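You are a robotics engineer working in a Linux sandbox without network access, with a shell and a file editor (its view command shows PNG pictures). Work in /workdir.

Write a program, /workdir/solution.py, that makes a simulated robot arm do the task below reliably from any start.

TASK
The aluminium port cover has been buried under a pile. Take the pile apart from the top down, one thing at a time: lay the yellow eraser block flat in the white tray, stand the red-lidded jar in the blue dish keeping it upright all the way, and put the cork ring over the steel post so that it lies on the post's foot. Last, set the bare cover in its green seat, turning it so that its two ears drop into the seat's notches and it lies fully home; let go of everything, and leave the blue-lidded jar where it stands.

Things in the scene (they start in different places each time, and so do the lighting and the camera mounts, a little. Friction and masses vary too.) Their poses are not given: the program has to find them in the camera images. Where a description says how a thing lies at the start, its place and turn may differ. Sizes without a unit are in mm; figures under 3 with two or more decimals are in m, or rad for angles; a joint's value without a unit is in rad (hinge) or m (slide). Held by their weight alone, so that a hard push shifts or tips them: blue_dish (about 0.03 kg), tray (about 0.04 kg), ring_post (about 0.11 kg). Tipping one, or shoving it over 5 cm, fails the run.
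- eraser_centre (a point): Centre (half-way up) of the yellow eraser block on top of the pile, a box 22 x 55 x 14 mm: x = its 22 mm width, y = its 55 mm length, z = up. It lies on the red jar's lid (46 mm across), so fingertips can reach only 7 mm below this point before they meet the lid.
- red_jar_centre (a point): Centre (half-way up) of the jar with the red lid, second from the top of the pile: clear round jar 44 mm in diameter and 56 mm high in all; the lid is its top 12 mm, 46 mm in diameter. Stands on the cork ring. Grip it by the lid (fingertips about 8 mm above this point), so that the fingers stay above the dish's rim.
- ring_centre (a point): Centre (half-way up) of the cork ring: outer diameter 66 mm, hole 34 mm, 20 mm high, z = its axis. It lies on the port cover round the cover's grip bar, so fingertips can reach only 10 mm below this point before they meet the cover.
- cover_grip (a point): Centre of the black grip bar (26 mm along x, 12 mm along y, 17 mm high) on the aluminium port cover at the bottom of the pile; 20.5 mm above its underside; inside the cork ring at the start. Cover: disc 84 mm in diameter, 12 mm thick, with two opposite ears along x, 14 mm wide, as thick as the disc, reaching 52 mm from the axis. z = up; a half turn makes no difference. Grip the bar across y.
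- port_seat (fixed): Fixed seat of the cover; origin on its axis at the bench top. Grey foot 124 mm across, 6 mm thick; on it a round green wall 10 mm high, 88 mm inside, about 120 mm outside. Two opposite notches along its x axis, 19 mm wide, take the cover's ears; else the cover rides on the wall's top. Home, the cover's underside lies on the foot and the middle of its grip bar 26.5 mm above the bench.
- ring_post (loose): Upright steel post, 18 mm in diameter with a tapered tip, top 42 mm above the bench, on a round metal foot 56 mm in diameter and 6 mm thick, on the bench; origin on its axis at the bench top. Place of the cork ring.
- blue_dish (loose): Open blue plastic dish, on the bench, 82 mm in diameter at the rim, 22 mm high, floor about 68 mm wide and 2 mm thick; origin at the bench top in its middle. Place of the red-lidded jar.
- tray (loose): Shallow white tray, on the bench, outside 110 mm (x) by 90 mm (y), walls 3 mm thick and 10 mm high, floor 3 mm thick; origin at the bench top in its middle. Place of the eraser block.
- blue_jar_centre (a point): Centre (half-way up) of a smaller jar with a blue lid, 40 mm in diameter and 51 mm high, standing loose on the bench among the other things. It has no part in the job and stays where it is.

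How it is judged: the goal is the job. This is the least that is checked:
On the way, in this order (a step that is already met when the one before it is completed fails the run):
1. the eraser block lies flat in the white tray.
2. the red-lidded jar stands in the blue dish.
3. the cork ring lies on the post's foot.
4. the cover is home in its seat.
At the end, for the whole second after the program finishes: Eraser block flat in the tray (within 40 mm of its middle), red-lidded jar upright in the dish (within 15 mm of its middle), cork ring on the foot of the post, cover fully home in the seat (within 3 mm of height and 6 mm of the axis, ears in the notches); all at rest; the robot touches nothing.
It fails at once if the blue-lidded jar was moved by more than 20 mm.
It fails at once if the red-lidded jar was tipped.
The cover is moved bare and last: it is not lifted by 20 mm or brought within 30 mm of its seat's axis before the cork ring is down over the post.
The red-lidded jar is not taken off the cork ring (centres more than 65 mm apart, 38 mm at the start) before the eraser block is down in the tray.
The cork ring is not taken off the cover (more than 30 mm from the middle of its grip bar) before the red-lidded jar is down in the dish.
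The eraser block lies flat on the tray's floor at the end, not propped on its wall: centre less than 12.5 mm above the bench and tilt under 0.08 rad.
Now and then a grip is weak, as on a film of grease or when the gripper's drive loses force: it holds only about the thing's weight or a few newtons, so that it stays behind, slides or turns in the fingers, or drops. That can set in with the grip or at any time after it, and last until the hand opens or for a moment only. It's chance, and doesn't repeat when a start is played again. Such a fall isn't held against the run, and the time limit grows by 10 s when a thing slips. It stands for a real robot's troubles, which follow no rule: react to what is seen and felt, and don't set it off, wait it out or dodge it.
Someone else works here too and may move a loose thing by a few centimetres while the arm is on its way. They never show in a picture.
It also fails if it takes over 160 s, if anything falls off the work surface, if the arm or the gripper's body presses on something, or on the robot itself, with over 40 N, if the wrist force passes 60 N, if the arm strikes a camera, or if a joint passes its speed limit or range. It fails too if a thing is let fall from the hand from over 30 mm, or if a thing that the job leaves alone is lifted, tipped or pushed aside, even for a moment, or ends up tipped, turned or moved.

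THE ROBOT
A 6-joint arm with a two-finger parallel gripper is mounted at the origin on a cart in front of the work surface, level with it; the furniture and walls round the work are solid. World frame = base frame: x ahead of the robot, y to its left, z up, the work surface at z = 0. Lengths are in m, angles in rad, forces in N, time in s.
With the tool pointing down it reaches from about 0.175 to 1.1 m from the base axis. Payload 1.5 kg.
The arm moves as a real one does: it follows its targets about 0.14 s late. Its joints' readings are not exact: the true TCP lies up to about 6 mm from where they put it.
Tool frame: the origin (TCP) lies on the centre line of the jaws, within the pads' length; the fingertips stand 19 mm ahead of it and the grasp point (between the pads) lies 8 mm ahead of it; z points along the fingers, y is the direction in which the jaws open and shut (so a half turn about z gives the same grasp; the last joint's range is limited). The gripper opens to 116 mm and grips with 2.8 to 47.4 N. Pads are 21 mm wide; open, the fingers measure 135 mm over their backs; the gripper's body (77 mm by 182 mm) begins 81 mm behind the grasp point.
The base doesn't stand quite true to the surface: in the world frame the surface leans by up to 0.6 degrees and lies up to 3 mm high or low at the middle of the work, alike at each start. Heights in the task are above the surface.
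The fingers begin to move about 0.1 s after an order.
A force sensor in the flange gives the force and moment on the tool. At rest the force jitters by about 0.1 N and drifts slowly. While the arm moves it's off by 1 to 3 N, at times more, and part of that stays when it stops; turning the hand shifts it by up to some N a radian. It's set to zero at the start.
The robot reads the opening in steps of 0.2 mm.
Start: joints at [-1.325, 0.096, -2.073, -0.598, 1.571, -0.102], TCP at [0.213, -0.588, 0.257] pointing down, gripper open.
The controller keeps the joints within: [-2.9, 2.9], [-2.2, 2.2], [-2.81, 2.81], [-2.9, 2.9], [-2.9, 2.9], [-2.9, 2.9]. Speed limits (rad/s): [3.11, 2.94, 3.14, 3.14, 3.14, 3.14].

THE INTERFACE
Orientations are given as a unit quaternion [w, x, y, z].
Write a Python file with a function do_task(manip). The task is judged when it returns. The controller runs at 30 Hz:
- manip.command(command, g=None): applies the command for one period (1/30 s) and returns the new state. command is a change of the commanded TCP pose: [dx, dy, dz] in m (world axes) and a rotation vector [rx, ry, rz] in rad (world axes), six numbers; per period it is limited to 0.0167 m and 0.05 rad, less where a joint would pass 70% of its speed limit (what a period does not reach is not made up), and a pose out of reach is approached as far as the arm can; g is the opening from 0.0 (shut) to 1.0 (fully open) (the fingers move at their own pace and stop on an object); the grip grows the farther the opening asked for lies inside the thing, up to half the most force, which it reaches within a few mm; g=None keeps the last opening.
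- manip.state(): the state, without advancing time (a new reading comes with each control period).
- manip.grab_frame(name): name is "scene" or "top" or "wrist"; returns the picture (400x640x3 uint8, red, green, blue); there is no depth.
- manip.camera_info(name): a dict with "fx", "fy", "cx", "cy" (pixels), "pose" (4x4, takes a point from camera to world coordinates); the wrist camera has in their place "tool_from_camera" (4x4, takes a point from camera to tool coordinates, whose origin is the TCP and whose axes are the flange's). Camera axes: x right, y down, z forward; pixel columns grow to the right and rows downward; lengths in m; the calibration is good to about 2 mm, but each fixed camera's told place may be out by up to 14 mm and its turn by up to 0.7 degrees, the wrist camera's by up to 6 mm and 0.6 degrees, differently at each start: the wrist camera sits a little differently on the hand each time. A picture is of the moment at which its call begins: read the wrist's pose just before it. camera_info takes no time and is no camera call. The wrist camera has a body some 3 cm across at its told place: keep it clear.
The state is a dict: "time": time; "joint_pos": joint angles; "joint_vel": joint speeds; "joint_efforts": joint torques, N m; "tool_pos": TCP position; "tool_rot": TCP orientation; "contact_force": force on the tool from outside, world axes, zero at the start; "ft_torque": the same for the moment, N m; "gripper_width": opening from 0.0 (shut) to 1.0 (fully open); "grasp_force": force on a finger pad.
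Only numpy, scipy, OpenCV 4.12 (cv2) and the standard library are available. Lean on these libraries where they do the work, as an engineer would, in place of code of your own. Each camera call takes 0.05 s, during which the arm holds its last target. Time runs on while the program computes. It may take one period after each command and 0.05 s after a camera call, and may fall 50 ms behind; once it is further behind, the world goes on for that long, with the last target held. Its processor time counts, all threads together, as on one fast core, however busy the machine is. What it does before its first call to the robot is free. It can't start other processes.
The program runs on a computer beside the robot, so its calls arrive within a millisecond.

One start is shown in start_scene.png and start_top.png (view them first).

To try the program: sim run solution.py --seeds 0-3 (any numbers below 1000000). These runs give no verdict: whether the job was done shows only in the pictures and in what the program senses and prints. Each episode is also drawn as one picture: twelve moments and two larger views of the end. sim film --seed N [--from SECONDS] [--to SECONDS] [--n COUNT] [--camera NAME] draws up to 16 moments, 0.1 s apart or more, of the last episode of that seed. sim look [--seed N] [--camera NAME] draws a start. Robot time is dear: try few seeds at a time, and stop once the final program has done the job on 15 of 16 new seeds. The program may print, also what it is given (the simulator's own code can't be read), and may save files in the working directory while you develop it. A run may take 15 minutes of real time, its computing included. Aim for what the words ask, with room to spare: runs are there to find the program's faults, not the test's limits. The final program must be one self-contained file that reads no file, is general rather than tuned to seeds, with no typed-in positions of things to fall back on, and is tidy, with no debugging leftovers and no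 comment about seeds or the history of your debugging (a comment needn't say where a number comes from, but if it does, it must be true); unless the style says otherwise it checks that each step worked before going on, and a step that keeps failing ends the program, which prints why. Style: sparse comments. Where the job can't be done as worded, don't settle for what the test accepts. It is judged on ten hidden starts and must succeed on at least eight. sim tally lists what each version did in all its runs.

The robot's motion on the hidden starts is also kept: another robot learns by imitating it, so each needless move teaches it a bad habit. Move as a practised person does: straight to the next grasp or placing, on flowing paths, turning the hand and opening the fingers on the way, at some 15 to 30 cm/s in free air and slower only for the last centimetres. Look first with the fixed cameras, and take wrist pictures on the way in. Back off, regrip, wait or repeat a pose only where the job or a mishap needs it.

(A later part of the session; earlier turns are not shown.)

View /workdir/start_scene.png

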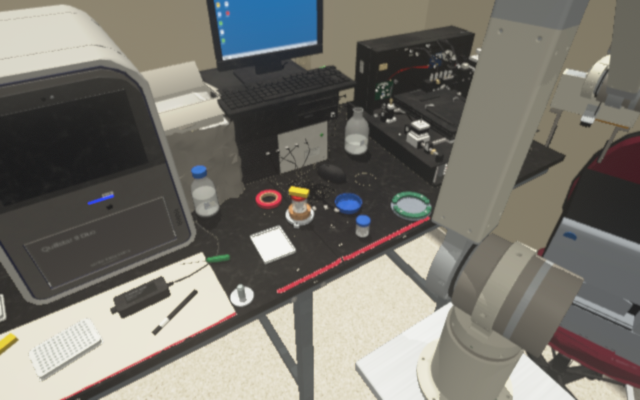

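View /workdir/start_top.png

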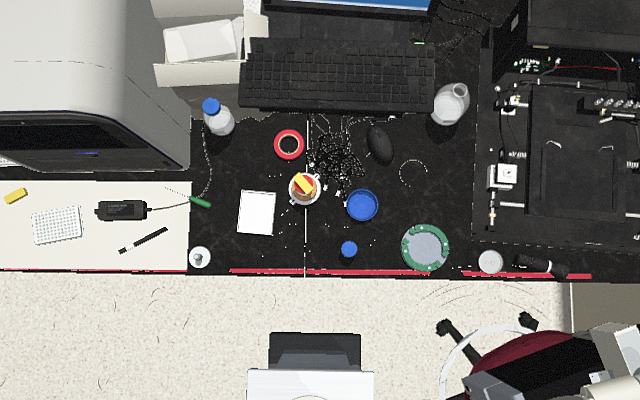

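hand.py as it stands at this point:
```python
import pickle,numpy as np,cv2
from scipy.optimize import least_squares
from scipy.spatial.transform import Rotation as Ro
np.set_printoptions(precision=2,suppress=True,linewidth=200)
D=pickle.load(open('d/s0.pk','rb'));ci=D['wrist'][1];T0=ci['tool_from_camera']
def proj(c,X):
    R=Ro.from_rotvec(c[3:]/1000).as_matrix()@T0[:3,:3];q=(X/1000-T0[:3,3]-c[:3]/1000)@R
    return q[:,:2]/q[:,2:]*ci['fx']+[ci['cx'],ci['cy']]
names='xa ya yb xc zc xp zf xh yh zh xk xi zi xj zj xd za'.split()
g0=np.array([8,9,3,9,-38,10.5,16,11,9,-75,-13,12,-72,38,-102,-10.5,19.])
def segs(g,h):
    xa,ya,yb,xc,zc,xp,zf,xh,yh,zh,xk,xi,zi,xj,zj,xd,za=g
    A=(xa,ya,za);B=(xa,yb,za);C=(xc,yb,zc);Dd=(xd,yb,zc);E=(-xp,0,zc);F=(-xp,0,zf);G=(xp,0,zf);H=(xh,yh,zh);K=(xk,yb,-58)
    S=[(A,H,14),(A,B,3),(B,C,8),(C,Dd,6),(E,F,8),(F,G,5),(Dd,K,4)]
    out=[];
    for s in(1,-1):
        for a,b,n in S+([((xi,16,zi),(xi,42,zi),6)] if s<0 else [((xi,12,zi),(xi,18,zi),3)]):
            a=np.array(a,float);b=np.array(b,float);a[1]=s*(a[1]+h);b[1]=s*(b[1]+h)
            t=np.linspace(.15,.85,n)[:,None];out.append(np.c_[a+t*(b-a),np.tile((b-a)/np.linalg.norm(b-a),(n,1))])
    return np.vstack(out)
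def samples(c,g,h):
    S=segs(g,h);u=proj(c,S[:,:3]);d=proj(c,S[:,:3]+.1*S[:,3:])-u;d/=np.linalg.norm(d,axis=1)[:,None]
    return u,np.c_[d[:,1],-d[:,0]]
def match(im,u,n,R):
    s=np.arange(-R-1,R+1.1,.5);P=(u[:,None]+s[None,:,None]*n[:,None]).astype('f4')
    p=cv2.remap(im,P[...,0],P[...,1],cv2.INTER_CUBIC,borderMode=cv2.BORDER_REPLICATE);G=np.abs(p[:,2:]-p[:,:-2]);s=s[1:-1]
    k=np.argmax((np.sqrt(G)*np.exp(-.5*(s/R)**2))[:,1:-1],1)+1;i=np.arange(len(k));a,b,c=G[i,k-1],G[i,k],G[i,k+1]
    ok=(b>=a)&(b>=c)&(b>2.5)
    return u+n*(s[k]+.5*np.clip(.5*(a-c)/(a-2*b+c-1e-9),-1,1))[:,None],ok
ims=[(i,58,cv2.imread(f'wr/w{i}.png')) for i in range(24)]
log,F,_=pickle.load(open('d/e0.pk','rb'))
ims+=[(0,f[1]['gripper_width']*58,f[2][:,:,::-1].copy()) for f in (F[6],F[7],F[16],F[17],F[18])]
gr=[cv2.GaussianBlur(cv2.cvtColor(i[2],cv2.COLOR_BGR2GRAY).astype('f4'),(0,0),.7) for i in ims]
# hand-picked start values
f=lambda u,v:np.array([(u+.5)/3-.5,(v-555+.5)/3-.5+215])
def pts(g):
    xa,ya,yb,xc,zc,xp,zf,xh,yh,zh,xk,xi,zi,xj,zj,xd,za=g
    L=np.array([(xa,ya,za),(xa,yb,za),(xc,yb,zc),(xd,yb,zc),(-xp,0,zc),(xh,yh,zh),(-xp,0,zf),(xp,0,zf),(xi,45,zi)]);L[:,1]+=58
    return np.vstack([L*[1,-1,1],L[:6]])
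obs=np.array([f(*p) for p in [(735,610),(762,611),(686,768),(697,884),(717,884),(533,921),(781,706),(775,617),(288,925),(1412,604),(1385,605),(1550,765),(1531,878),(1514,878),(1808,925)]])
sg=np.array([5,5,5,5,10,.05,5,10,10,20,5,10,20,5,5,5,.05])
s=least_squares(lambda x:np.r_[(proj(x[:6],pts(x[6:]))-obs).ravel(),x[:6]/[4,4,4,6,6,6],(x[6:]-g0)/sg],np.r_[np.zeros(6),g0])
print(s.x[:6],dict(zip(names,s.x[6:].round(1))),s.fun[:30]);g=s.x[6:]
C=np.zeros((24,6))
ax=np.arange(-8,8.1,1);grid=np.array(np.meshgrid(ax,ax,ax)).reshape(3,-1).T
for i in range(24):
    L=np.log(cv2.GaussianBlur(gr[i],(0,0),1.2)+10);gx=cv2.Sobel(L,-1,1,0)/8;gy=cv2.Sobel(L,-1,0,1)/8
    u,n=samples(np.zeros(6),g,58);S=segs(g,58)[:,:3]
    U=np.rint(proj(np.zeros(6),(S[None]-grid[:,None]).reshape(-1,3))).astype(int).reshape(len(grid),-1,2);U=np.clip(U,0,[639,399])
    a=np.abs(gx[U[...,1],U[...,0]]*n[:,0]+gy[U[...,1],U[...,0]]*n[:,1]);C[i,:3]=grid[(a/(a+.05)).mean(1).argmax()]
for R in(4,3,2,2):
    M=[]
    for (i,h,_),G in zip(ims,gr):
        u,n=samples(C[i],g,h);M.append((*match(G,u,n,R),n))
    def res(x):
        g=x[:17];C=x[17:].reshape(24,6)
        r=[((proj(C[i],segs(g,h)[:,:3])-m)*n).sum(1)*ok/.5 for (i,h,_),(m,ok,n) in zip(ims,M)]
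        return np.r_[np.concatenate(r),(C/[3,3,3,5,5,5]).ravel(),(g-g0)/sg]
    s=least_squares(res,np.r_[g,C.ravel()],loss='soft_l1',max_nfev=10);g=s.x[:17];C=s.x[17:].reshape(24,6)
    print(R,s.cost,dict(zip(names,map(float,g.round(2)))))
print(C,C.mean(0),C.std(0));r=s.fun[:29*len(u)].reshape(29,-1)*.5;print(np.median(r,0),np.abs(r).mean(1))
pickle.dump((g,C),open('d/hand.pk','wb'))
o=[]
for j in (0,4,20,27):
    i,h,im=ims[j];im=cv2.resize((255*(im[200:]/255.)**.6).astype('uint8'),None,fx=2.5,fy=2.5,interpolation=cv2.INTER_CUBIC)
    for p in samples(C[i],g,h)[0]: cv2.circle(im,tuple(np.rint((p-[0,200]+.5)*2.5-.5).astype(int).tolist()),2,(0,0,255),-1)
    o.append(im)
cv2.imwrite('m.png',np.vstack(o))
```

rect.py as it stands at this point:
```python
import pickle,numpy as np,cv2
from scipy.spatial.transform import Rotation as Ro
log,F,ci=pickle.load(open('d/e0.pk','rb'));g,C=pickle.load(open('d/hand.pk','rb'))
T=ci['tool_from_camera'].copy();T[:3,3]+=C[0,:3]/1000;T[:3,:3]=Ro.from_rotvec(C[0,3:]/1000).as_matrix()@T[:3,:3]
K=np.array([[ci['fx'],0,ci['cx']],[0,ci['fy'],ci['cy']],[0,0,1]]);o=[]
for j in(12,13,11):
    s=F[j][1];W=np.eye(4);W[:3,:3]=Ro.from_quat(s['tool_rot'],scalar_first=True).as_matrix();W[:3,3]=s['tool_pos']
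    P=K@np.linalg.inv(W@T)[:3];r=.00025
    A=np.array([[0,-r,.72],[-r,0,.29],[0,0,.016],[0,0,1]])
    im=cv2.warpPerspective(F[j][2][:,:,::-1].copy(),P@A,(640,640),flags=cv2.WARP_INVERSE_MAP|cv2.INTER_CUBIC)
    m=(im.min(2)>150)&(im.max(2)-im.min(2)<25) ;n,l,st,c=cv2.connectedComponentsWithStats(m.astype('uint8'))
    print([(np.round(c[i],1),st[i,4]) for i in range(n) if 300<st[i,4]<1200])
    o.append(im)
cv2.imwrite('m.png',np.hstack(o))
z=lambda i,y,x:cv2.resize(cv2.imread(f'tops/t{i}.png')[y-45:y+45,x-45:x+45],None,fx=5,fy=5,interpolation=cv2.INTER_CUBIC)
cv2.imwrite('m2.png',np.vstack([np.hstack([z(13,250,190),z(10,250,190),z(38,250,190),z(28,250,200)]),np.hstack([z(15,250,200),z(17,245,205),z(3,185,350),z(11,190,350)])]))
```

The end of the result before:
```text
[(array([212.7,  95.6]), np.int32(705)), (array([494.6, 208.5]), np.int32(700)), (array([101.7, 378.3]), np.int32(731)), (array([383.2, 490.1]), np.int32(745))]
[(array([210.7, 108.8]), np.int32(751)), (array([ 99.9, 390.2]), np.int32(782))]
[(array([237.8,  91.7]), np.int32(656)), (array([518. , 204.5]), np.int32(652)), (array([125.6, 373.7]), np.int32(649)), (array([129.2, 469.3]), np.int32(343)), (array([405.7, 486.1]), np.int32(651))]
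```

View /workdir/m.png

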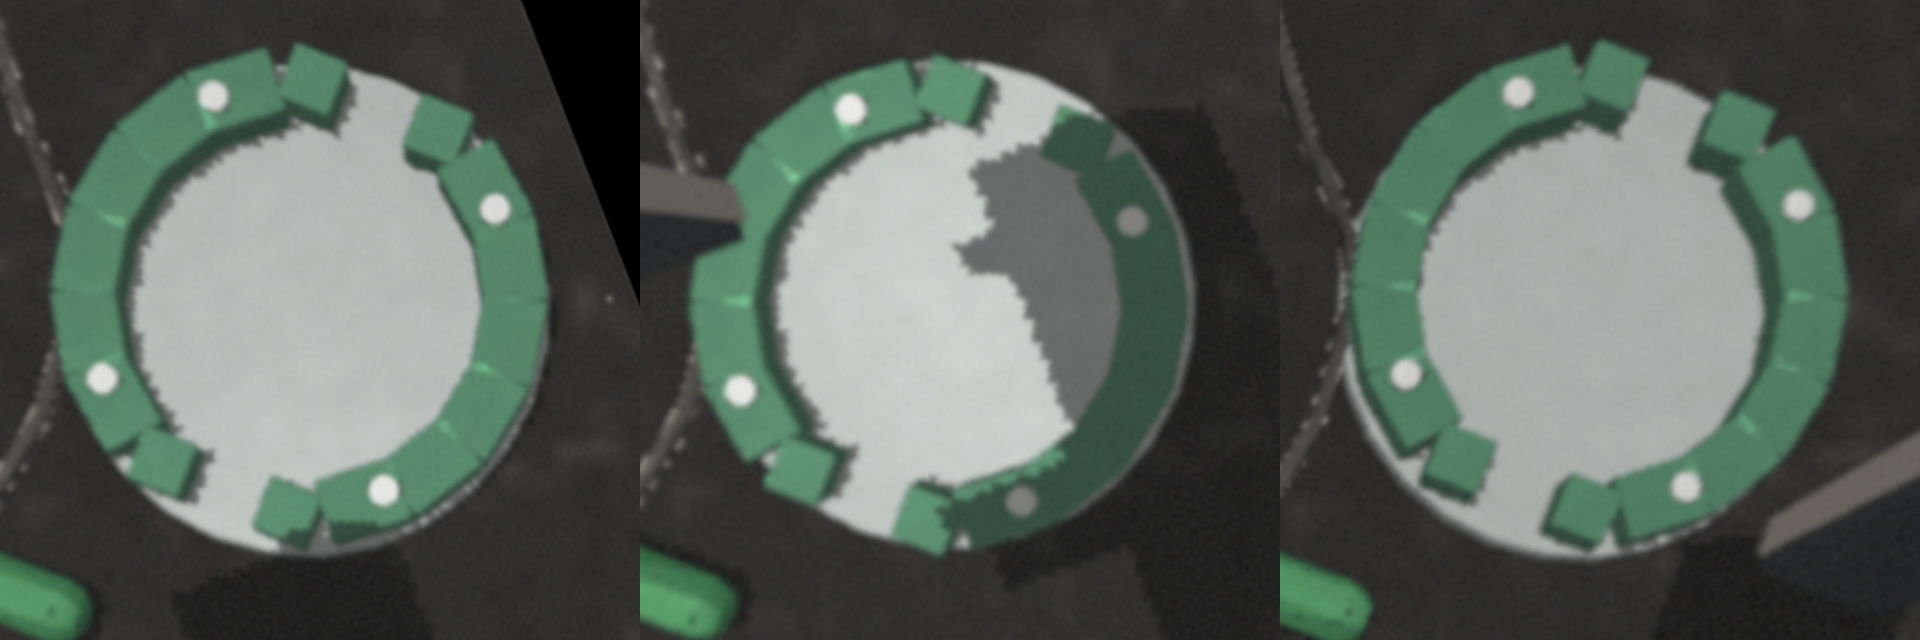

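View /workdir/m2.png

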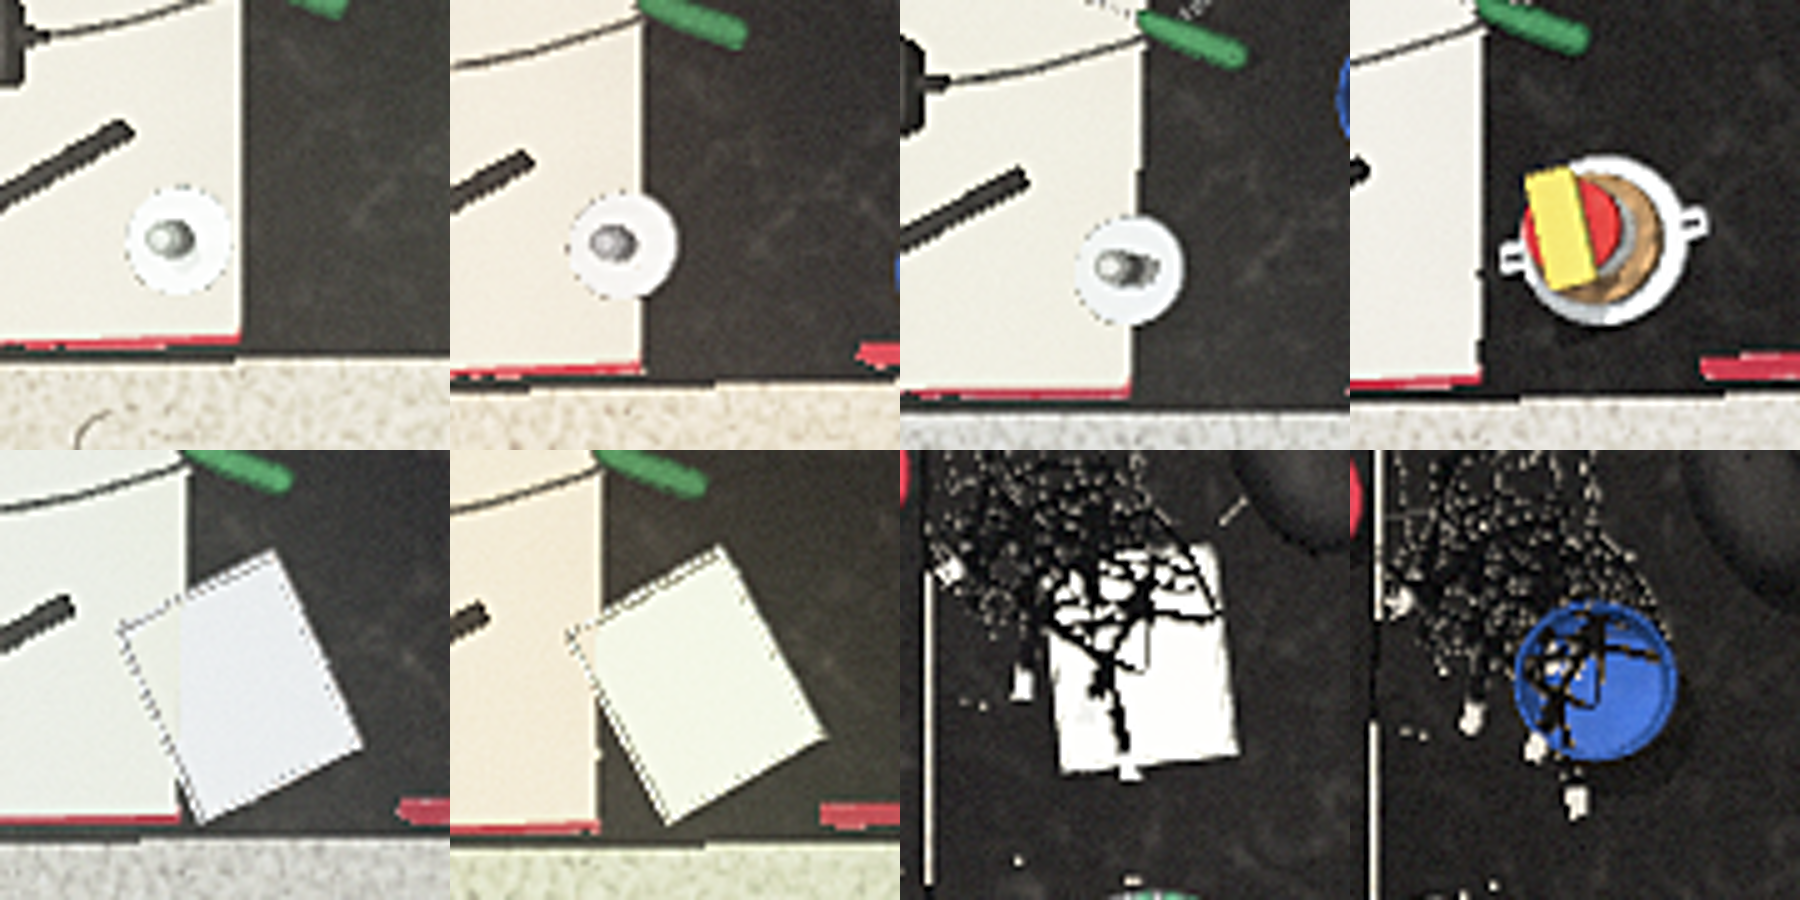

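```bash
cd /workdir; cat > ba.py <<'E'
import pickle,numpy as np,cv2
from scipy.optimize import least_squares
from scipy.spatial.transform import Rotation as Ro
np.set_printoptions(precision=2,suppress=True,linewidth=200)
log,F,ci=pickle.load(open('d/e0.pk','rb'));g,C=pickle.load(open('d/hand.pk','rb'));T0=ci['tool_from_camera']
F=F[:17];Ws=[]
for f in F:
    s=f[1];W=np.eye(4);W[:3,:3]=Ro.from_quat(s['tool_rot'],scalar_first=True).as_matrix();W[:3,3]=s['tool_pos'];Ws.append(W)
K=np.array([[ci['fx'],0,ci['cx']],[0,ci['fy'],ci['cy']],[0,0,1]])
sift=cv2.SIFT_create(contrastThreshold=.012);mask=np.full((400,640),255,'u1');mask[335:]=0;mask[225:,170:275]=0;mask[225:,445:]=0
kp=[sift.detectAndCompute(cv2.cvtColor(f[2],cv2.COLOR_RGB2GRAY),mask) for f in F]
def gp(i,u,x):
    T=T0.copy();T[:3,3]+=x[:3]/1000;T[:3,:3]=Ro.from_rotvec(x[3:6]/1000).as_matrix()@T[:3,:3];W=Ws[i]@T
    q=(u-[ci['cx'],ci['cy']])/(ci['fx']*(1+x[6]/100));q=q*(1+x[7]/100*(q**2).sum(1,keepdims=True))
    d=np.c_[q,np.ones(len(q))]@W[:3,:3].T;o=W[:3,3]
    n=np.array([-x[9]/1000,-x[10]/1000,1]);t=(x[8]/1000-(o-[.55,0,0])@n)/(d@n);return o+d*t[:,None]
x0=np.r_[C[0],np.zeros(5)];M=[]
for i in range(17):
  for j in range(i):
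    m=[a for a,b in cv2.BFMatcher().knnMatch(kp[i][1],kp[j][1],2) if a.distance<.75*b.distance]
    if not m: continue
    u=np.array([kp[i][0][a.queryIdx].pt for a in m])-.25;v=np.array([kp[j][0][a.trainIdx].pt for a in m])-.25
    a,b=gp(i,u,x0),gp(j,v,x0);ok=(np.linalg.norm(a-b,axis=1)<.012)&(a[:,0]>.41)&(a[:,0]<.75)&(np.hypot(a[:,0]-.49,a[:,1]-.24)>.08)
    if ok.sum()>3:M.append((i,j,u[ok],v[ok]))
print(len(M),sum(len(m[2]) for m in M),C[0])
for name,sg in(('all',[4,4,4,8,8,8,3,5,9,15,15]),('nointr',[4,4,4,8,8,8,.01,.01,9,15,15])):
    def res(x): return np.r_[np.concatenate([(gp(i,u,x)-gp(j,v,x))[:,:2].ravel()*1000 for i,j,u,v in M]),x/sg]
    s=least_squares(res,x0,loss='cauchy',f_scale=.7);print(name,s.x,s.cost,np.median(np.abs(s.fun)),np.median(np.abs(res(x0))));print(np.sqrt(np.diag(np.linalg.inv(s.jac.T@s.jac))))
E
python3 ba.py
```

```text
81 2396 [ 3.32 -2.47  1.31 -9.02  2.21  4.16]
all [ 3.98 -1.73  0.14 -6.3   1.84  6.41 -0.66 -0.05  9.01 40.73 21.57] 1194.5168354775944 0.5333285758628015 1.243517371894265
[0.36 0.29 3.98 0.86 0.95 0.37 0.25 0.12 4.05 3.7  0.9 ]
nointr [ 4.34 -1.47  0.21 -5.51  1.84  6.65 -0.   -0.    7.3  41.2  21.92] 1198.015577237582 0.5460972590048963 1.243517371894265
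[0.32 0.26 4.   0.74 0.95 0.36 0.01 0.01 4.   3.36 0.88]
```

```bash
cd /workdir; cat >> ba.py <<'E'
print('epipolar')
def ray(i,u,x):
    T=T0.copy();T[:3,3]+=x[:3]/1000;T[:3,:3]=Ro.from_rotvec(x[3:6]/1000).as_matrix()@T[:3,:3]
    W=Ws[i].copy();W[:3,:3]=Ro.from_rotvec([x[8]/1000,x[9]/1000,0]).as_matrix()@W[:3,:3];W=W@T
    q=(u-[ci['cx'],ci['cy']])/(ci['fx']*(1+x[6]/100));q=q*(1+x[7]/100*(q**2).sum(1,keepdims=True))
    return W[:3,3],np.c_[q,np.ones(len(q))]@W[:3,:3].T
def one(i,j,u,v,x):
    o,d=ray(i,u,x);p,e=ray(j,v,x);n=np.cross(d,e);n/=np.linalg.norm(n,axis=1)[:,None];return n@(o-p)*1000
M=[m for m in M if np.linalg.norm((Ws[m[0]]@T0-Ws[m[1]]@T0)[:3,3])>.04]
for name,sg in(('all',[4,4,4,8,8,8,3,5,8,8]),('nointr',[4,4,4,8,8,8,.01,.01,8,8]),('notilt',[4,4,4,8,8,8,.01,.01,.01,.01])):
    def res(x): return np.r_[np.concatenate([one(*m,x) for m in M])/np.float64(1),x/sg]
    s=least_squares(res,x0[:10],loss='cauchy',f_scale=.7);print(name,s.x,s.cost,np.median(np.abs(s.fun)),np.median(np.abs(res(x0[:10]))));print(np.sqrt(np.diag(np.linalg.inv(s.jac.T@s.jac))))
    if name=='nointr':
      for i in range(17):
        r=[one(*m,s.x) for m in M if i in m[:2]];print(i,F[i][0],np.median(np.abs(np.concatenate(r))).round(2) if r else 0,end='; ')
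E
python3 ba.py | sed -n '/epipolar/,$p'
```

```text
epipolar
all [ 3.41 -1.76 -0.77 -6.57  4.64  6.36 -0.52  0.13  3.05  4.  ] 283.8272167100237 0.4020668306930181 0.5401713645767854
[0.89 0.62 4.45 2.08 2.43 0.44 0.49 0.19 2.41 2.69]
nointr [ 3.87 -1.66 -0.79 -6.31  4.34  6.56 -0.    0.    3.97  3.32] 284.50828568462975 0.4045102569087459 0.5401713645767854
[0.78 0.62 4.47 2.1  2.43 0.4  0.01 0.01 2.28 2.59]
0 rest 0.46; 1 mv 0.52; 2 mv 0.36; 3 mv 0.28; 4 mv 0.42; 5 rest 0.37; 6 rest 0.34; 7 rest 0.44; 8 mv 0.3; 9 mv 0.33; 10 mv 0.36; 11 rest 0.49; 12 rest 0.53; 13 rest 0.52; 14 rest 0.62; 15 rest 0.56; 16 rest 0.45; notilt [ 4.89 -1.09 -0.74 -4.14  1.36  6.29 -0.    0.    0.    0.  ] 286.6893161366005 0.4207497835633425 0.5401713645767854
[0.45 0.37 4.41 1.17 1.31 0.38 0.01 0.01 0.01 0.01]
```

```bash
cd /workdir; cat > part1.py <<'E'
"""Take the pile apart (eraser, jar, ring) and seat the port cover.

The top camera finds everything roughly. The wrist camera, calibrated on the fingers, then fits
each thing's outline on the way in; the wrist force ends each placing.
"""
from collections import deque, namedtuple
from dataclasses import dataclass, field

import cv2
import numpy as np
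from scipy.ndimage import maximum_filter
from scipy.spatial.transform import Rotation

cv2.setNumThreads(1)

TIP = 0.019  # fingertips ahead of the TCP
MAX_OPENING = 0.116
WORK_AREA = np.array([[0.39, -0.39], [0.73, 0.39]])  # free part of the bench: low and high corner


# ---------------------------------------------------------------- geometry

def wrap(angle, period=2 * np.pi):
    return (angle + period / 2) % period - period / 2


def frame(position, yaw=0.0):
    pose = np.eye(4)
    pose[:2, :2] = [[np.cos(yaw), -np.sin(yaw)], [np.sin(yaw), np.cos(yaw)]]
    pose[:3, 3] = position
    return pose


def apply(pose, points):
    return points @ pose[:3, :3].T + pose[:3, 3]


def yaw_of(pose):
    return np.arctan2(pose[1, 0], pose[0, 0])


def polar(radius, angles):
    return radius * np.c_[np.cos(angles), np.sin(angles)]


def circle(radius):
    return polar(radius, np.arange(36) * np.pi / 18)


def rectangle(x0, x1, y0, y1):
    return np.array([[x0, y0], [x1, y0], [x1, y1], [x0, y1]])


def sectors(inner, outer, start, stop, count):
    edges = np.radians(np.linspace(start, stop, count + 1))
    return [np.vstack([polar(inner, pair), polar(outer, pair[::-1])])
            for pair in zip(edges, edges[1:])]


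def prism(outline, bottom, top, top_outline=None):
    """A convex part as its corners in m, from sizes in mm."""
    upper = outline if top_outline is None else top_outline
    return np.vstack([np.insert(outline * 1.0, 2, bottom, 1), np.insert(upper * 1.0, 2, top, 1)]) / 1000


# ---------------------------------------------------------------- things

# OpenCV HSV ranges; a hue range may wrap round.
COLOURS = {
    "yellow": ((22, 85, 70), (38, 255, 255)),
    "red": ((170, 100, 50), (6, 255, 255)),
    "cork": ((7, 65, 45), (21, 255, 255)),
    "blue": ((100, 100, 45), (122, 255, 255)),
    "green": ((58, 55, 35), (90, 255, 255)),
    "white": ((0, 0, 95), (180, 70, 255)),
}


def colour_mask(rgb, colour):
    low, high = COLOURS[colour]
    hsv = cv2.cvtColor(rgb, cv2.COLOR_RGB2HSV)
    if low[0] <= high[0]:
        return cv2.inRange(hsv, low, high) > 0
    return (cv2.inRange(hsv, low, (180, *high[1:])) | cv2.inRange(hsv, (0, *low[1:]), high)) > 0


@dataclass(eq=False)
class Thing:
    """A rigid thing; its origin is the middle of its underside."""
    name: str
    colour: str
    parts: list  # convex parts in its colour
    extras: list = field(default_factory=list)  # parts that only hide what lies behind them
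    oblong: bool = False  # its turn matters, up to a half turn
    dark_middle: bool = False
    pose: np.ndarray = None
    height_sigma: float = 0.006
    seen_at: float = -np.inf

    def __post_init__(self):
        self.corners = np.vstack(self.parts + self.extras)
        self.radius = np.hypot(*self.corners[:, :2].T).max()
        self.face = max(part[:, 2].max() for part in self.parts)

    @property
    def xy(self):
        return self.pose[:2, 3]

    @property
    def top(self):
        return apply(self.pose, self.corners)[:, 2].max()

    @property
    def tilt(self):
        return np.arccos(min(abs(self.pose[2, 2]), 1.0))

    def solids(self):
        return [apply(self.pose, part) for part in self.parts + self.extras]


def make_things():
    wall = sectors(44.7, 61, 28.5, 151.5, 6) + sectors(44.7, 61, 208.5, 331.5, 6)
    wall += [rectangle(43, 57.5, 9.5, 23.5) * [sx, sy] for sx in (1, -1) for sy in (1, -1)]
    things = [
        Thing("eraser", "yellow", [prism(rectangle(-27.5, 27.5, -11, 11), 0, 14)], oblong=True),
        Thing("jar", "red", [prism(circle(23), 44, 56)], [prism(circle(22), 0, 44)]),
        Thing("ring", "cork", [prism(s, 0, 20) for s in sectors(17, 33.2, 0, 360, 18)]),
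        Thing("cover", "white", [prism(circle(42), 0, 12), prism(rectangle(-52, 52, -7, 7), 0, 12)],
              [prism(rectangle(-13, 13, -6, 6), 12, 29)], oblong=True, dark_middle=True),
        Thing("tray", "white", [prism(rectangle(-55, 55, -45, 45), 0, 10)], oblong=True),
        Thing("dish", "blue", [prism(circle(36), 0, 22, circle(41))]),
        Thing("post", "white", [prism(circle(28), 0, 6)], [prism(circle(9), 6, 42)], dark_middle=True),
        Thing("seat", "green", [prism(s, 6, 16) for s in wall], oblong=True),
        Thing("blue jar", "blue", [prism(circle(20), 40, 51)], [prism(circle(19), 0, 40)]),
    ]
    return {thing.name: thing for thing in things}


# Edges of one finger in the tool frame, mm, y counted from its pad: start, end, sample count.
FINGER_EDGES = [
    ((9.4, 9.0, 19), (10.0, 10.5, -72), 14),
    ((9.4, 9.0, 19), (9.4, 2.6, 19), 3),
    ((9.4, 2.6, 19), (9.2, 2.6, -39), 8),
    ((9.2, 2.6, -39), (-10.5, 2.6, -39), 6),
    ((-10.5, 0, -39), (-10.5, 0, 17.2), 8),
    ((-10.5, 0, 17.2), (10.5, 0, 17.2), 5),
    ((-10.5, 2.6, -39), (-10.5, 2.6, -58), 4),
    ((17.7, 10, -79.2), (17.7, 34, -79.2), 6),
]


def hand_solids(tool, opening):
    half = opening * 500
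    parts = [prism(rectangle(-40, 28, -110, 110), -110, -88)]
    for side in ([1, 1], [1, -1]):
        parts.append(prism(rectangle(-10.5, 10.5, half, half + 10) * side, -80, 19))
        parts.append(prism(rectangle(-18, 18, half + 5, half + 40) * side, -100, -79))
    return [apply(tool, part) for part in parts]


# ---------------------------------------------------------------- vision

Fit = namedtuple("Fit", "pose height_sigma support visible")


class View:
    """A picture with its camera."""

    def __init__(self, image, info, pose):
        self.image = cv2.GaussianBlur(image, (3, 3), 0.6)
        self.intrinsics = np.array([[info["fx"], 0, info["cx"]], [0, info["fy"], info["cy"]], [0, 0, 1]])
        self.set_pose(pose)

    def set_pose(self, pose):
        self.pose = pose
        self.matrix = self.intrinsics @ np.linalg.inv(pose)[:3]

    def project(self, points):
        q = points @ self.matrix[:, :3].T + self.matrix[:, 3]
        return q[..., :2] / np.maximum(q[..., 2:], 0.01)

    def shows(self, point):
        u, v = self.project(point)
        return 0 < u < self.image.shape[1] and 0 < v < self.image.shape[0]

    def mask(self, solids):
        mask = np.zeros(self.image.shape[:2], np.uint8)
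        for solid in solids:
            hull = cv2.convexHull(np.rint(self.project(solid) * 8).astype(np.int32))
            cv2.fillConvexPoly(mask, hull, 1, shift=3)
        return mask

    def outline(self, solids, hidden):
        """Points on the solids' silhouette, their outward image normals, and the share in sight."""
        starts, ends = [], []
        for solid in solids:
            order = cv2.convexHull(self.project(solid).astype(np.float32), returnPoints=False)[:, 0]
            starts.append(solid[order])
            ends.append(solid[np.roll(order, -1)])
        starts, ends = np.vstack(starts), np.vstack(ends)
        along = self.project(ends) - self.project(starts)
        length = np.linalg.norm(along, axis=1) + 1e-9
        run = np.r_[0, np.cumsum(length)]
        at = np.arange(1, run[-1], max(2.5, run[-1] / 1000))
        edge = np.searchsorted(run, at, "right") - 1
        points = starts[edge] + ((at - run[edge]) / length[edge])[:, None] * (ends - starts)[edge]
        normals = along[edge][:, ::-1] * [1, -1] / length[edge, None]
        pixels = self.project(points)
        outer = sample(self.mask(solids), pixels, normals, [2, 3.5]).max(1) == 0
        free = sample(hidden, pixels, normals, [-3.5, 0, 3.5], outside=1).max(1) == 0
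        keep = outer & free
        return points[keep], normals[keep], keep.sum() / max(outer.sum(), 1)

    def edges(self, points, normals, reach, colour=None):
        """Offset along each normal to the likeliest edge, px, and whether there is one."""
        steps = np.arange(-reach - 3, reach + 3.1, 0.5)
        rgb = sample(self.image, self.project(points), normals, steps, cv2.INTER_LINEAR)
        change = np.linalg.norm(rgb[:, 4:].astype(np.float32) - rgb[:, :-4], axis=2)
        before, peak, after = change[:, 3:-5], change[:, 4:-4], change[:, 5:-3]
        offsets = steps[6:-6]
        score = (peak >= before) & (peak >= after) & (peak > 9)
        score = score * peak / (peak + 40) * np.exp(-0.5 * (offsets / reach) ** 2)
        if colour:
            own = colour_mask(rgb, colour)
            score *= (own[:, 1:-11] | own[:, 3:-9]) * (1 - (0.6 if colour == "white" else 1) * own[:, 12:])
        best = np.arange(len(points)), score.argmax(1)
        shift = (before - after)[best] / np.minimum((before - 2 * peak + after)[best], -1e-3)
        return offsets[best[1]] + np.clip(shift / 4, -0.25, 0.25), score[best] > 0

    def jacobian(self, points, normals, pivot):
        """Pixels along the normals per shift and turn of the points in the frame pivot."""
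        depth = points @ self.matrix[2, :3] + self.matrix[2, 3]
        across = (normals * self.project(points)).sum(1)
        shift = (normals @ self.matrix[:2, :3] - across[:, None] * self.matrix[2, :3]) / depth[:, None]
        return np.c_[shift @ pivot[:3, :3], np.cross(points - pivot[:3, 3], shift) @ pivot[:3, :3]]


def sample(image, pixels, normals, steps, how=cv2.INTER_NEAREST, outside=0):
    spots = pixels[:, None] + np.asarray(steps)[:, None] * normals[:, None]
    return cv2.remap(image, spots.astype(np.float32), None, how, borderValue=outside)


def robust_solve(jacobian, target, sigmas, start, scale):
    """Least squares with Cauchy weights and a zero-mean prior: solution and its deviations."""
    scaled, x = jacobian * sigmas, start / sigmas
    for width in (2 * scale, scale, scale, scale / 2):
        weights = 1 / (1 + ((scaled @ x - target) / width) ** 2)
        covariance = np.linalg.inv(scaled.T @ (scaled * weights[:, None]) + np.eye(len(x)))
        x = covariance @ scaled.T @ (weights * target)
    return x * sigmas, np.sqrt(np.diag(covariance)) * sigmas


def displacement(x, pivot):
    step = frame(x[:3])
    step[:3, :3] = Rotation.from_rotvec(x[3:6]).as_matrix()
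    return pivot @ step @ np.linalg.inv(pivot)


def fit(view, thing, pose, hidden, sigmas, axes=np.eye(3), reaches=(7, 3.5, 2)):
    """Refine a pose on the thing's outline. sigmas: prior on shifts and turns along axes."""
    pivot = np.eye(4)
    pivot[:3, :3], pivot[:3, 3] = axes, apply(pose, np.array([0, 0, thing.face]))
    sigmas = np.r_[np.maximum(sigmas, 1e-6), 0.3]  # the last unknown is a common edge bias, px
    x, current = np.zeros(7), pose
    for reach in reaches:
        points, normals, visible = view.outline([apply(current, p) for p in thing.parts], hidden)
        if len(points) < 10:
            return Fit(pose, sigmas[2], 0.0, 0.0)
        offsets, found = view.edges(points, normals, reach, thing.colour)
        jacobian = np.c_[view.jacobian(points, normals, pivot), np.ones(len(points))]
        target = offsets + jacobian[:, :6] @ x[:6]
        x, spread = robust_solve(jacobian[found], target[found], sigmas, x, reach / 2)
        current = displacement(x, pivot) @ pose
    support = np.mean(found & (np.abs(jacobian @ x - target) < 1.2))
    return Fit(current, spread[2], support, visible)


def calibrate_wrist(image, info, opening):
    """The wrist camera's true place on the hand, from the fingers' edges."""
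    told = np.array(info["tool_from_camera"])
    view = View(image, info, told)
    points, ahead = [], []
    for side in ([1, 1, 1], [1, -1, 1]):
        for start, end, count in FINGER_EDGES:
            line = (np.linspace(start, end, count + 2)[1:-1] / 1000 + [0, opening / 2, 0]) * side
            points.append(line)
            ahead.append(line + 1e-3 * (line[1] - line[0]))
    points = np.vstack(points)
    along = view.project(np.vstack(ahead)) - view.project(points)
    normals = along[:, ::-1] * [1, -1] / np.linalg.norm(along, axis=1, keepdims=True)

    grey = np.log(cv2.GaussianBlur(view.image.mean(2, dtype=np.float32), (0, 0), 1.2) + 10)
    shifts = np.mgrid[-7:8, -7:8, -7:8].reshape(3, -1).T / 1000
    pixels = view.project(points + shifts[:, None])
    sides = [cv2.remap(grey, (pixels + s * normals).astype(np.float32), None, cv2.INTER_LINEAR,
                       borderMode=cv2.BORDER_REPLICATE) for s in (1, -1)]
    contrast = np.abs(sides[0] - sides[1])
    x = np.r_[shifts[(contrast / (contrast + 0.1)).mean(1).argmax()], np.zeros(3)]

    sigmas = np.repeat([0.004, 0.007], 3)
    for reach in (4, 3, 2, 2):
        moved = apply(displacement(x, told), points) if x[3:].any() else points + x[:3]
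        if not x[3:].any():
            x[:3] = x[:3] @ told[:3, :3]
        offsets, found = view.edges(moved, normals, reach)
        jacobian = view.jacobian(moved, normals, told)[found]
        x, _ = robust_solve(2 * jacobian, 2 * (offsets[found] + jacobian @ x), sigmas, x, reach)
    support = np.mean(found & (np.abs(offsets) < 1))
    return np.linalg.inv(displacement(x, told)) @ told, support


def orientation_field(image):
    """Edge strength, saturating, as the cosine and sine of twice the edge's direction."""
    gx, gy = cv2.Sobel(image, cv2.CV_32F, 1, 0) / 8, cv2.Sobel(image, cv2.CV_32F, 0, 1) / 8
    energy = gx * gx + gy * gy + 9
    return (gx * gx - gy * gy) / energy, 2 * gx * gy / energy


def candidates(view, thing, height, area, hidden, count=3, cell=0.0025):
    """Likeliest upright poses in an area (low and high corner), by matching in a plan view."""
    pad = int(thing.radius / cell) + 5
    origin = area[0] - pad * cell
    size = tuple(int(n) + 2 * pad + 1 for n in (area[1] - area[0]) / cell)
    plane = np.array([[cell, 0, origin[0]], [0, cell, origin[1]], [0, 0, height + thing.face], [0, 0, 1]])
    warp = dict(M=view.matrix @ plane, dsize=size, flags=cv2.WARP_INVERSE_MAP | cv2.INTER_LINEAR)
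    plan = cv2.warpPerspective(view.image, **warp)
    seen = cv2.erode(cv2.warpPerspective(1 - hidden, **warp), None).astype(np.float32)
    channel = plan[..., 2] if thing.colour == "white" else plan.max(2)
    layers = np.dstack([2 * colour_mask(plan, thing.colour) - np.float32(1), *orientation_field(channel)])
    layers *= seen[..., None]

    yaws = np.arange(15) * np.pi / 15 if thing.oblong else [0.0]
    scores = []
    for yaw in yaws:
        shape = np.zeros((2 * pad + 1, 2 * pad + 1), np.uint8)
        for part in thing.parts:
            corners = (apply(frame((0, 0, 0), yaw), part)[:, :2] / cell + pad) * 16
            cv2.fillConvexPoly(shape, cv2.convexHull(corners.astype(np.int32)), 1, shift=4)
        band = cv2.dilate(shape, None, iterations=3) - shape
        rim = np.dstack(orientation_field(cv2.GaussianBlur(shape * 40, (3, 3), 0)))
        template = np.dstack([shape / shape.sum() - 0.7 * band / band.sum(),
                              rim / np.linalg.norm(rim, axis=2).sum()])
        scores.append(cv2.matchTemplate(layers, template.astype(np.float32), cv2.TM_CCORR))
    score = np.max(scores, 0)
    if thing.dark_middle:
        dip = cv2.morphologyEx(channel, cv2.MORPH_BLACKHAT, np.ones((13, 13), np.uint8))
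        score += cv2.blur(np.minimum(dip / 50, 1) * seen, (5, 5))[pad:-pad, pad:-pad]
    rows, cols = np.nonzero(score == maximum_filter(score, 9))
    order = np.argsort(-score[rows, cols])[:count]
    return [(score[r, c], frame((*(area[0] + cell * np.array([c, r])), height),
                                yaws[np.argmax([s[r, c] for s in scores])]))
            for r, c in zip(rows[order], cols[order])]


def search(view, thing, height, area, hidden, sigmas):
    """The best fit of a thing standing at about a height anywhere in an area."""
    fits = [(score, fit(view, thing, pose, hidden, sigmas))
            for score, pose in candidates(view, thing, height, area, hidden)]
    return max(fits, key=lambda pair: pair[0] + pair[1].support)[1]


def around(xy, reach):
    return np.array([xy - reach, xy + reach])
E
cat > t1.py <<'E'
import pickle,time,sys,glob
from part1 import *
np.set_printoptions(precision=1,suppress=True,linewidth=200)
D=pickle.load(open('d/s0.pk','rb'));g,C=pickle.load(open('d/hand.pk','rb'));wi=D['wrist'][1];T0=wi['tool_from_camera']
for i in range(24):
    t=time.process_time();T,s=calibrate_wrist(cv2.imread(f'wr/w{i}.png')[:,:,::-1].copy(),wi,.116)
    print(i,(T-T0)[:3,3]*1000,Rotation.from_matrix(T[:3,:3]@T0[:3,:3].T).as_rotvec()*1000,C[i],round(s,2),round(time.process_time()-t,3))
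ti=D['top'][1];O=[]
for i in range(40):
    im=cv2.imread(f'tops/t{i}.png');v=View(im[:,:,::-1].copy(),ti,ti['pose']);th=make_things();t=time.process_time();out=[];done=[]
    for n,h in [('eraser',.088),('jar',.032),('ring',.012),('cover',0),('seat',0),('dish',0),('tray',0),('post',0),('blue jar',0)]:
        T=th[n];area=around(th['eraser'].xy,.015) if n in('jar','ring','cover') else WORK_AREA+[[-.02,-.02],[.02,.02]]
        hid=v.mask([s for d in done for s in d.solids()])
        c=candidates(v,T,h,area,hid)
        f=search(v,T,h,area,hid,[.01,.01,0,0,0,.3*T.oblong]);T.pose=f.pose;done.append(T);out.append('%s %.2f(%.1f/%.1f)'%(n[:3],f.support,c[0][0],c[1][0] if len(c)>1 else 0))
    print(i,*out,round(time.process_time()-t,2))
    b=cv2.resize(im,None,fx=1.4,fy=1.4)
    for T in done:
        for p in v.project(v.outline([apply(T.pose,p) for p in T.parts],hid*0)[0]) if T.name not in('jar','ring') else []: cv2.circle(b,tuple(map(int,np.rint(p*1.4+.2))),1,(255,0,255) if T.name!='post' else (0,160,255),-1)
    O.append(b[170:410,220:690])
for k in (0,1):cv2.imwrite(f'm{k}.png',np.vstack([np.hstack(O[i:i+4]) for i in range(20*k,20*k+20,4)]))
E
python3 t1.py
```

View /workdir/m0.png

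```text
0 [ 3.3 -2.   1.1] [-7.   3.5  5.6] [ 3.3 -2.5  1.3 -9.   2.2  4.2] 0.84 0.101
1 [2.5 4.3 0.4] [-2.6  2.3  4. ] [ 2.4  4.1  0.4 -3.6  2.3  3.2] 0.85 0.032
2 [ 4.8  0.1 -1.1] [ 5.5  0.2 -2.4] [ 4.8 -0.2 -1.2  3.5  0.7 -2.8] 0.89 0.031
3 [-0.2 -0.2  1.9] [-3.8  2.5  2. ] [-0.3 -0.4  2.  -4.3  2.6  1. ] 0.8 0.03
4 [-1.2  0.5 -5.2] [-2.1  3.3  7.1] [-1.3  0.4 -5.2 -2.8  3.9  7.1] 0.85 0.03
5 [-3.7 -1.4 -3. ] [ 0.5  0.1 -3.7] [-2.6  1.3 -6.   2.2 -3.1 15.6] 0.86 0.031
6 [ 0.1 -1.4  3.6] [-2.3  4.6  4.9] [ 0.2 -1.3  3.8 -1.4  3.3  4.6] 0.84 0.031
7 [-0.2  2.6  0.6] [0.9 6.5 7.2] [-0.3  2.4  0.6  0.   7.5  6.5] 0.85 0.032
8 [1.7 2.9 0.8] [ 5.6  1.9 -3.2] [1.6 3.3 0.  4.2 3.2 1.6] 0.87 0.03
9 [ 1.2 -1.7  1.7] [ 2.1 -6.2  1.4] [ 1.2 -1.7  1.8  2.5 -7.1  0.8] 0.78 0.033
10 [ 4.1  4.  -3.1] [-3.4 -1.3  4. ] [ 3.9  3.7 -3.1 -4.5 -0.7  3.4] 0.85 0.03
11 [ 4.9 -0.1 -2.5] [8.1 2.3 1.2] [ 4.8 -0.1 -2.5  8.1  2.9  1.3] 0.91 0.031
12 [-1.7  0.1  3.2] [-4.4  1.7 -1.6] [-1.8  0.2  3.2 -3.8  2.4 -1.5] 0.82 0.031
13 [ 1.2 -1.9  2.6] [ 5.2 -5.5  0.5] [ 1.4 -1.9  2.8  6.  -6.7 -0.1] 0.82 0.031
14 [ 3.1 -1.1  0.7] [-2.1 -0.3  2.2] [ 3.  -1.2  0.7 -2.4  0.1  1.9] 0.79 0.045
15 [-1.5  5.2  2.9] [-4.   8.4 -0.2] [-1.5  5.4  2.8 -3.   8.7  0.4] 0.84 0.034
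16 [3.1 1.8 2.5] [ 3.6  3.9 -0.1] [ 3.1  1.4  2.8  1.8  2.4 -2. ] 0.78 0.033
17 [-3.2  1.4  3.4] [ 3.6  0.6 -4.7] [-1.9  4.1  0.9  5.1 -3.5 14.6] 0.84 0.032
18 [ 3.7 -0.4  3.6] [ 0.9  1.9 -1.3] [ 3.8 -0.6  3.8  1.2  0.2 -3. ] 0.83 0.032
19 [2.7 2.9 0.1] [ 0.1 -6.7 -6.4] [ 2.7  5.1 -3.5  0.6 -2.8  9.2] 0.81 0.033
20 [-0.6  0.4  1.4] [-1.2  6.   5.6] [-0.6  0.4  1.5 -1.3  6.2  5.5] 0.81 0.032
21 [-1.3  1.1  1.2] [ 5.2 -1.8  3.2] [-1.4  1.   1.2  4.7 -0.9  3. ] 0.81 0.03
22 [ 3.1  0.6 -2. ] [ 3.  -4.   7.6] [ 3.   0.1 -2.   1.  -3.7  5.8] 0.87 0.031
23 [ 1.2 -0.3  4.2] [ 1.9  5.  -2.7] [ 1.1 -0.1  4.2  2.8  4.9 -2.6] 0.87 0.031
Traceback (most recent call last):
  File "/workdir/t1.py", line 14, in <module>
    c=candidates(v,T,h,area,hid)
  File "/workdir/part1.py", line 343, in candidates
    scores.append(cv2.matchTemplate(layers, template.astype(np.float32), cv2.TM_CCORR))
                  ~~~~~~~~~~~~~~~~~^^^^^^^^^^^^^^^^^^^^^^^^^^^^^^^^^^^^^^^^^^^^^^^^^^^
cv2.error: OpenCV(4.12.0) /io/opencv/modules/imgproc/src/templmatch.cpp:1168: error: (-215:Assertion failed) (depth == CV_8U || depth == CV_32F) && type == _templ.type() && _img.dims() <= 2 in function 'matchTemplate'
```

```text
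The path /workdir/m0.png does not exist. Please provide a valid path.
```

```bash
cd /workdir; python3 - <<'E'
s=open('part1.py').read()
a=s.index("    sigmas = np.repeat([0.004, 0.007], 3)");b=s.index("def orientation_field")
s=s[:a]+'''    pivot, sigmas = frame(told[:3, 3]), np.repeat([0.008, 0.014], 3)
    for reach in (4, 3, 2, 2):
        moved = apply(displacement(x, pivot), points)
        offsets, found = view.edges(moved, normals, reach)
        jacobian = view.jacobian(moved, normals, pivot)[found]
        x, _ = robust_solve(jacobian, offsets[found] + jacobian @ x, sigmas, x, reach / 2)
    return np.linalg.inv(displacement(x, pivot)) @ told, np.mean(found & (np.abs(offsets) < 1))


'''+s[b:]
s=s.replace("layers *= seen[..., None]","layers = (layers * seen[..., None]).astype(np.float32)")
open('part1.py','w').write(s)
E
cat > body.py <<'E'
import pickle
from part1 import *
from scipy.optimize import least_squares
np.set_printoptions(precision=1,suppress=True,linewidth=200)
wi=pickle.load(open('d/s0.pk','rb'))['wrist'][1];V=[]
for i in range(24):
    im=cv2.imread(f'wr/w{i}.png')[:,:,::-1].copy();v=View(im,wi,calibrate_wrist(im,wi,.116)[0])
    r=[]
    for u in(250,510):
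        p=v.image[315:392,u-3:u+4].mean((1,2));g=p[:-2]-p[2:];k=np.nonzero(g>g.max()*.99)[0][0];w=g[k-2:k+3];r.append((u,316+k+(w*np.arange(-2,3)).sum()/w.sum()))
    V.append((v,np.array(r)))
def res(x):
    o=[]
    for v,r in V:
        q=v.project(np.array([[x[0],-40,x[1]],[x[0],60,x[1]]])/1000);o+=list(np.interp(r[:,0],q[:,0],q[:,1])-r[:,1])
    return o
s=least_squares(res,[28,-88],loss='cauchy');print(s.x.round(2).tolist(),s.fun.reshape(-1,2).T)
E
python3 body.py
```

```text
[20.27, -93.18] [[-0.4 -0.1  0.4 -0.5 -0.3 -0.  -0.2  0.2  0.7 -0.2  0.1  0.5  0.2  0.1 -0.2  0.5  0.  -0.5 -0.5 -0.5 -1.2 -0.1  0.3  0.2]
 [-0.7 -0.3  0.2 -0.4 -0.  -0.  -0.1  0.   0.7  0.1  1.1 -0.2 -0.2  0.3  0.3  1.2  0.  -0.6 -0.8  0.2 -0.8  0.8  0.4  0.7]]
```

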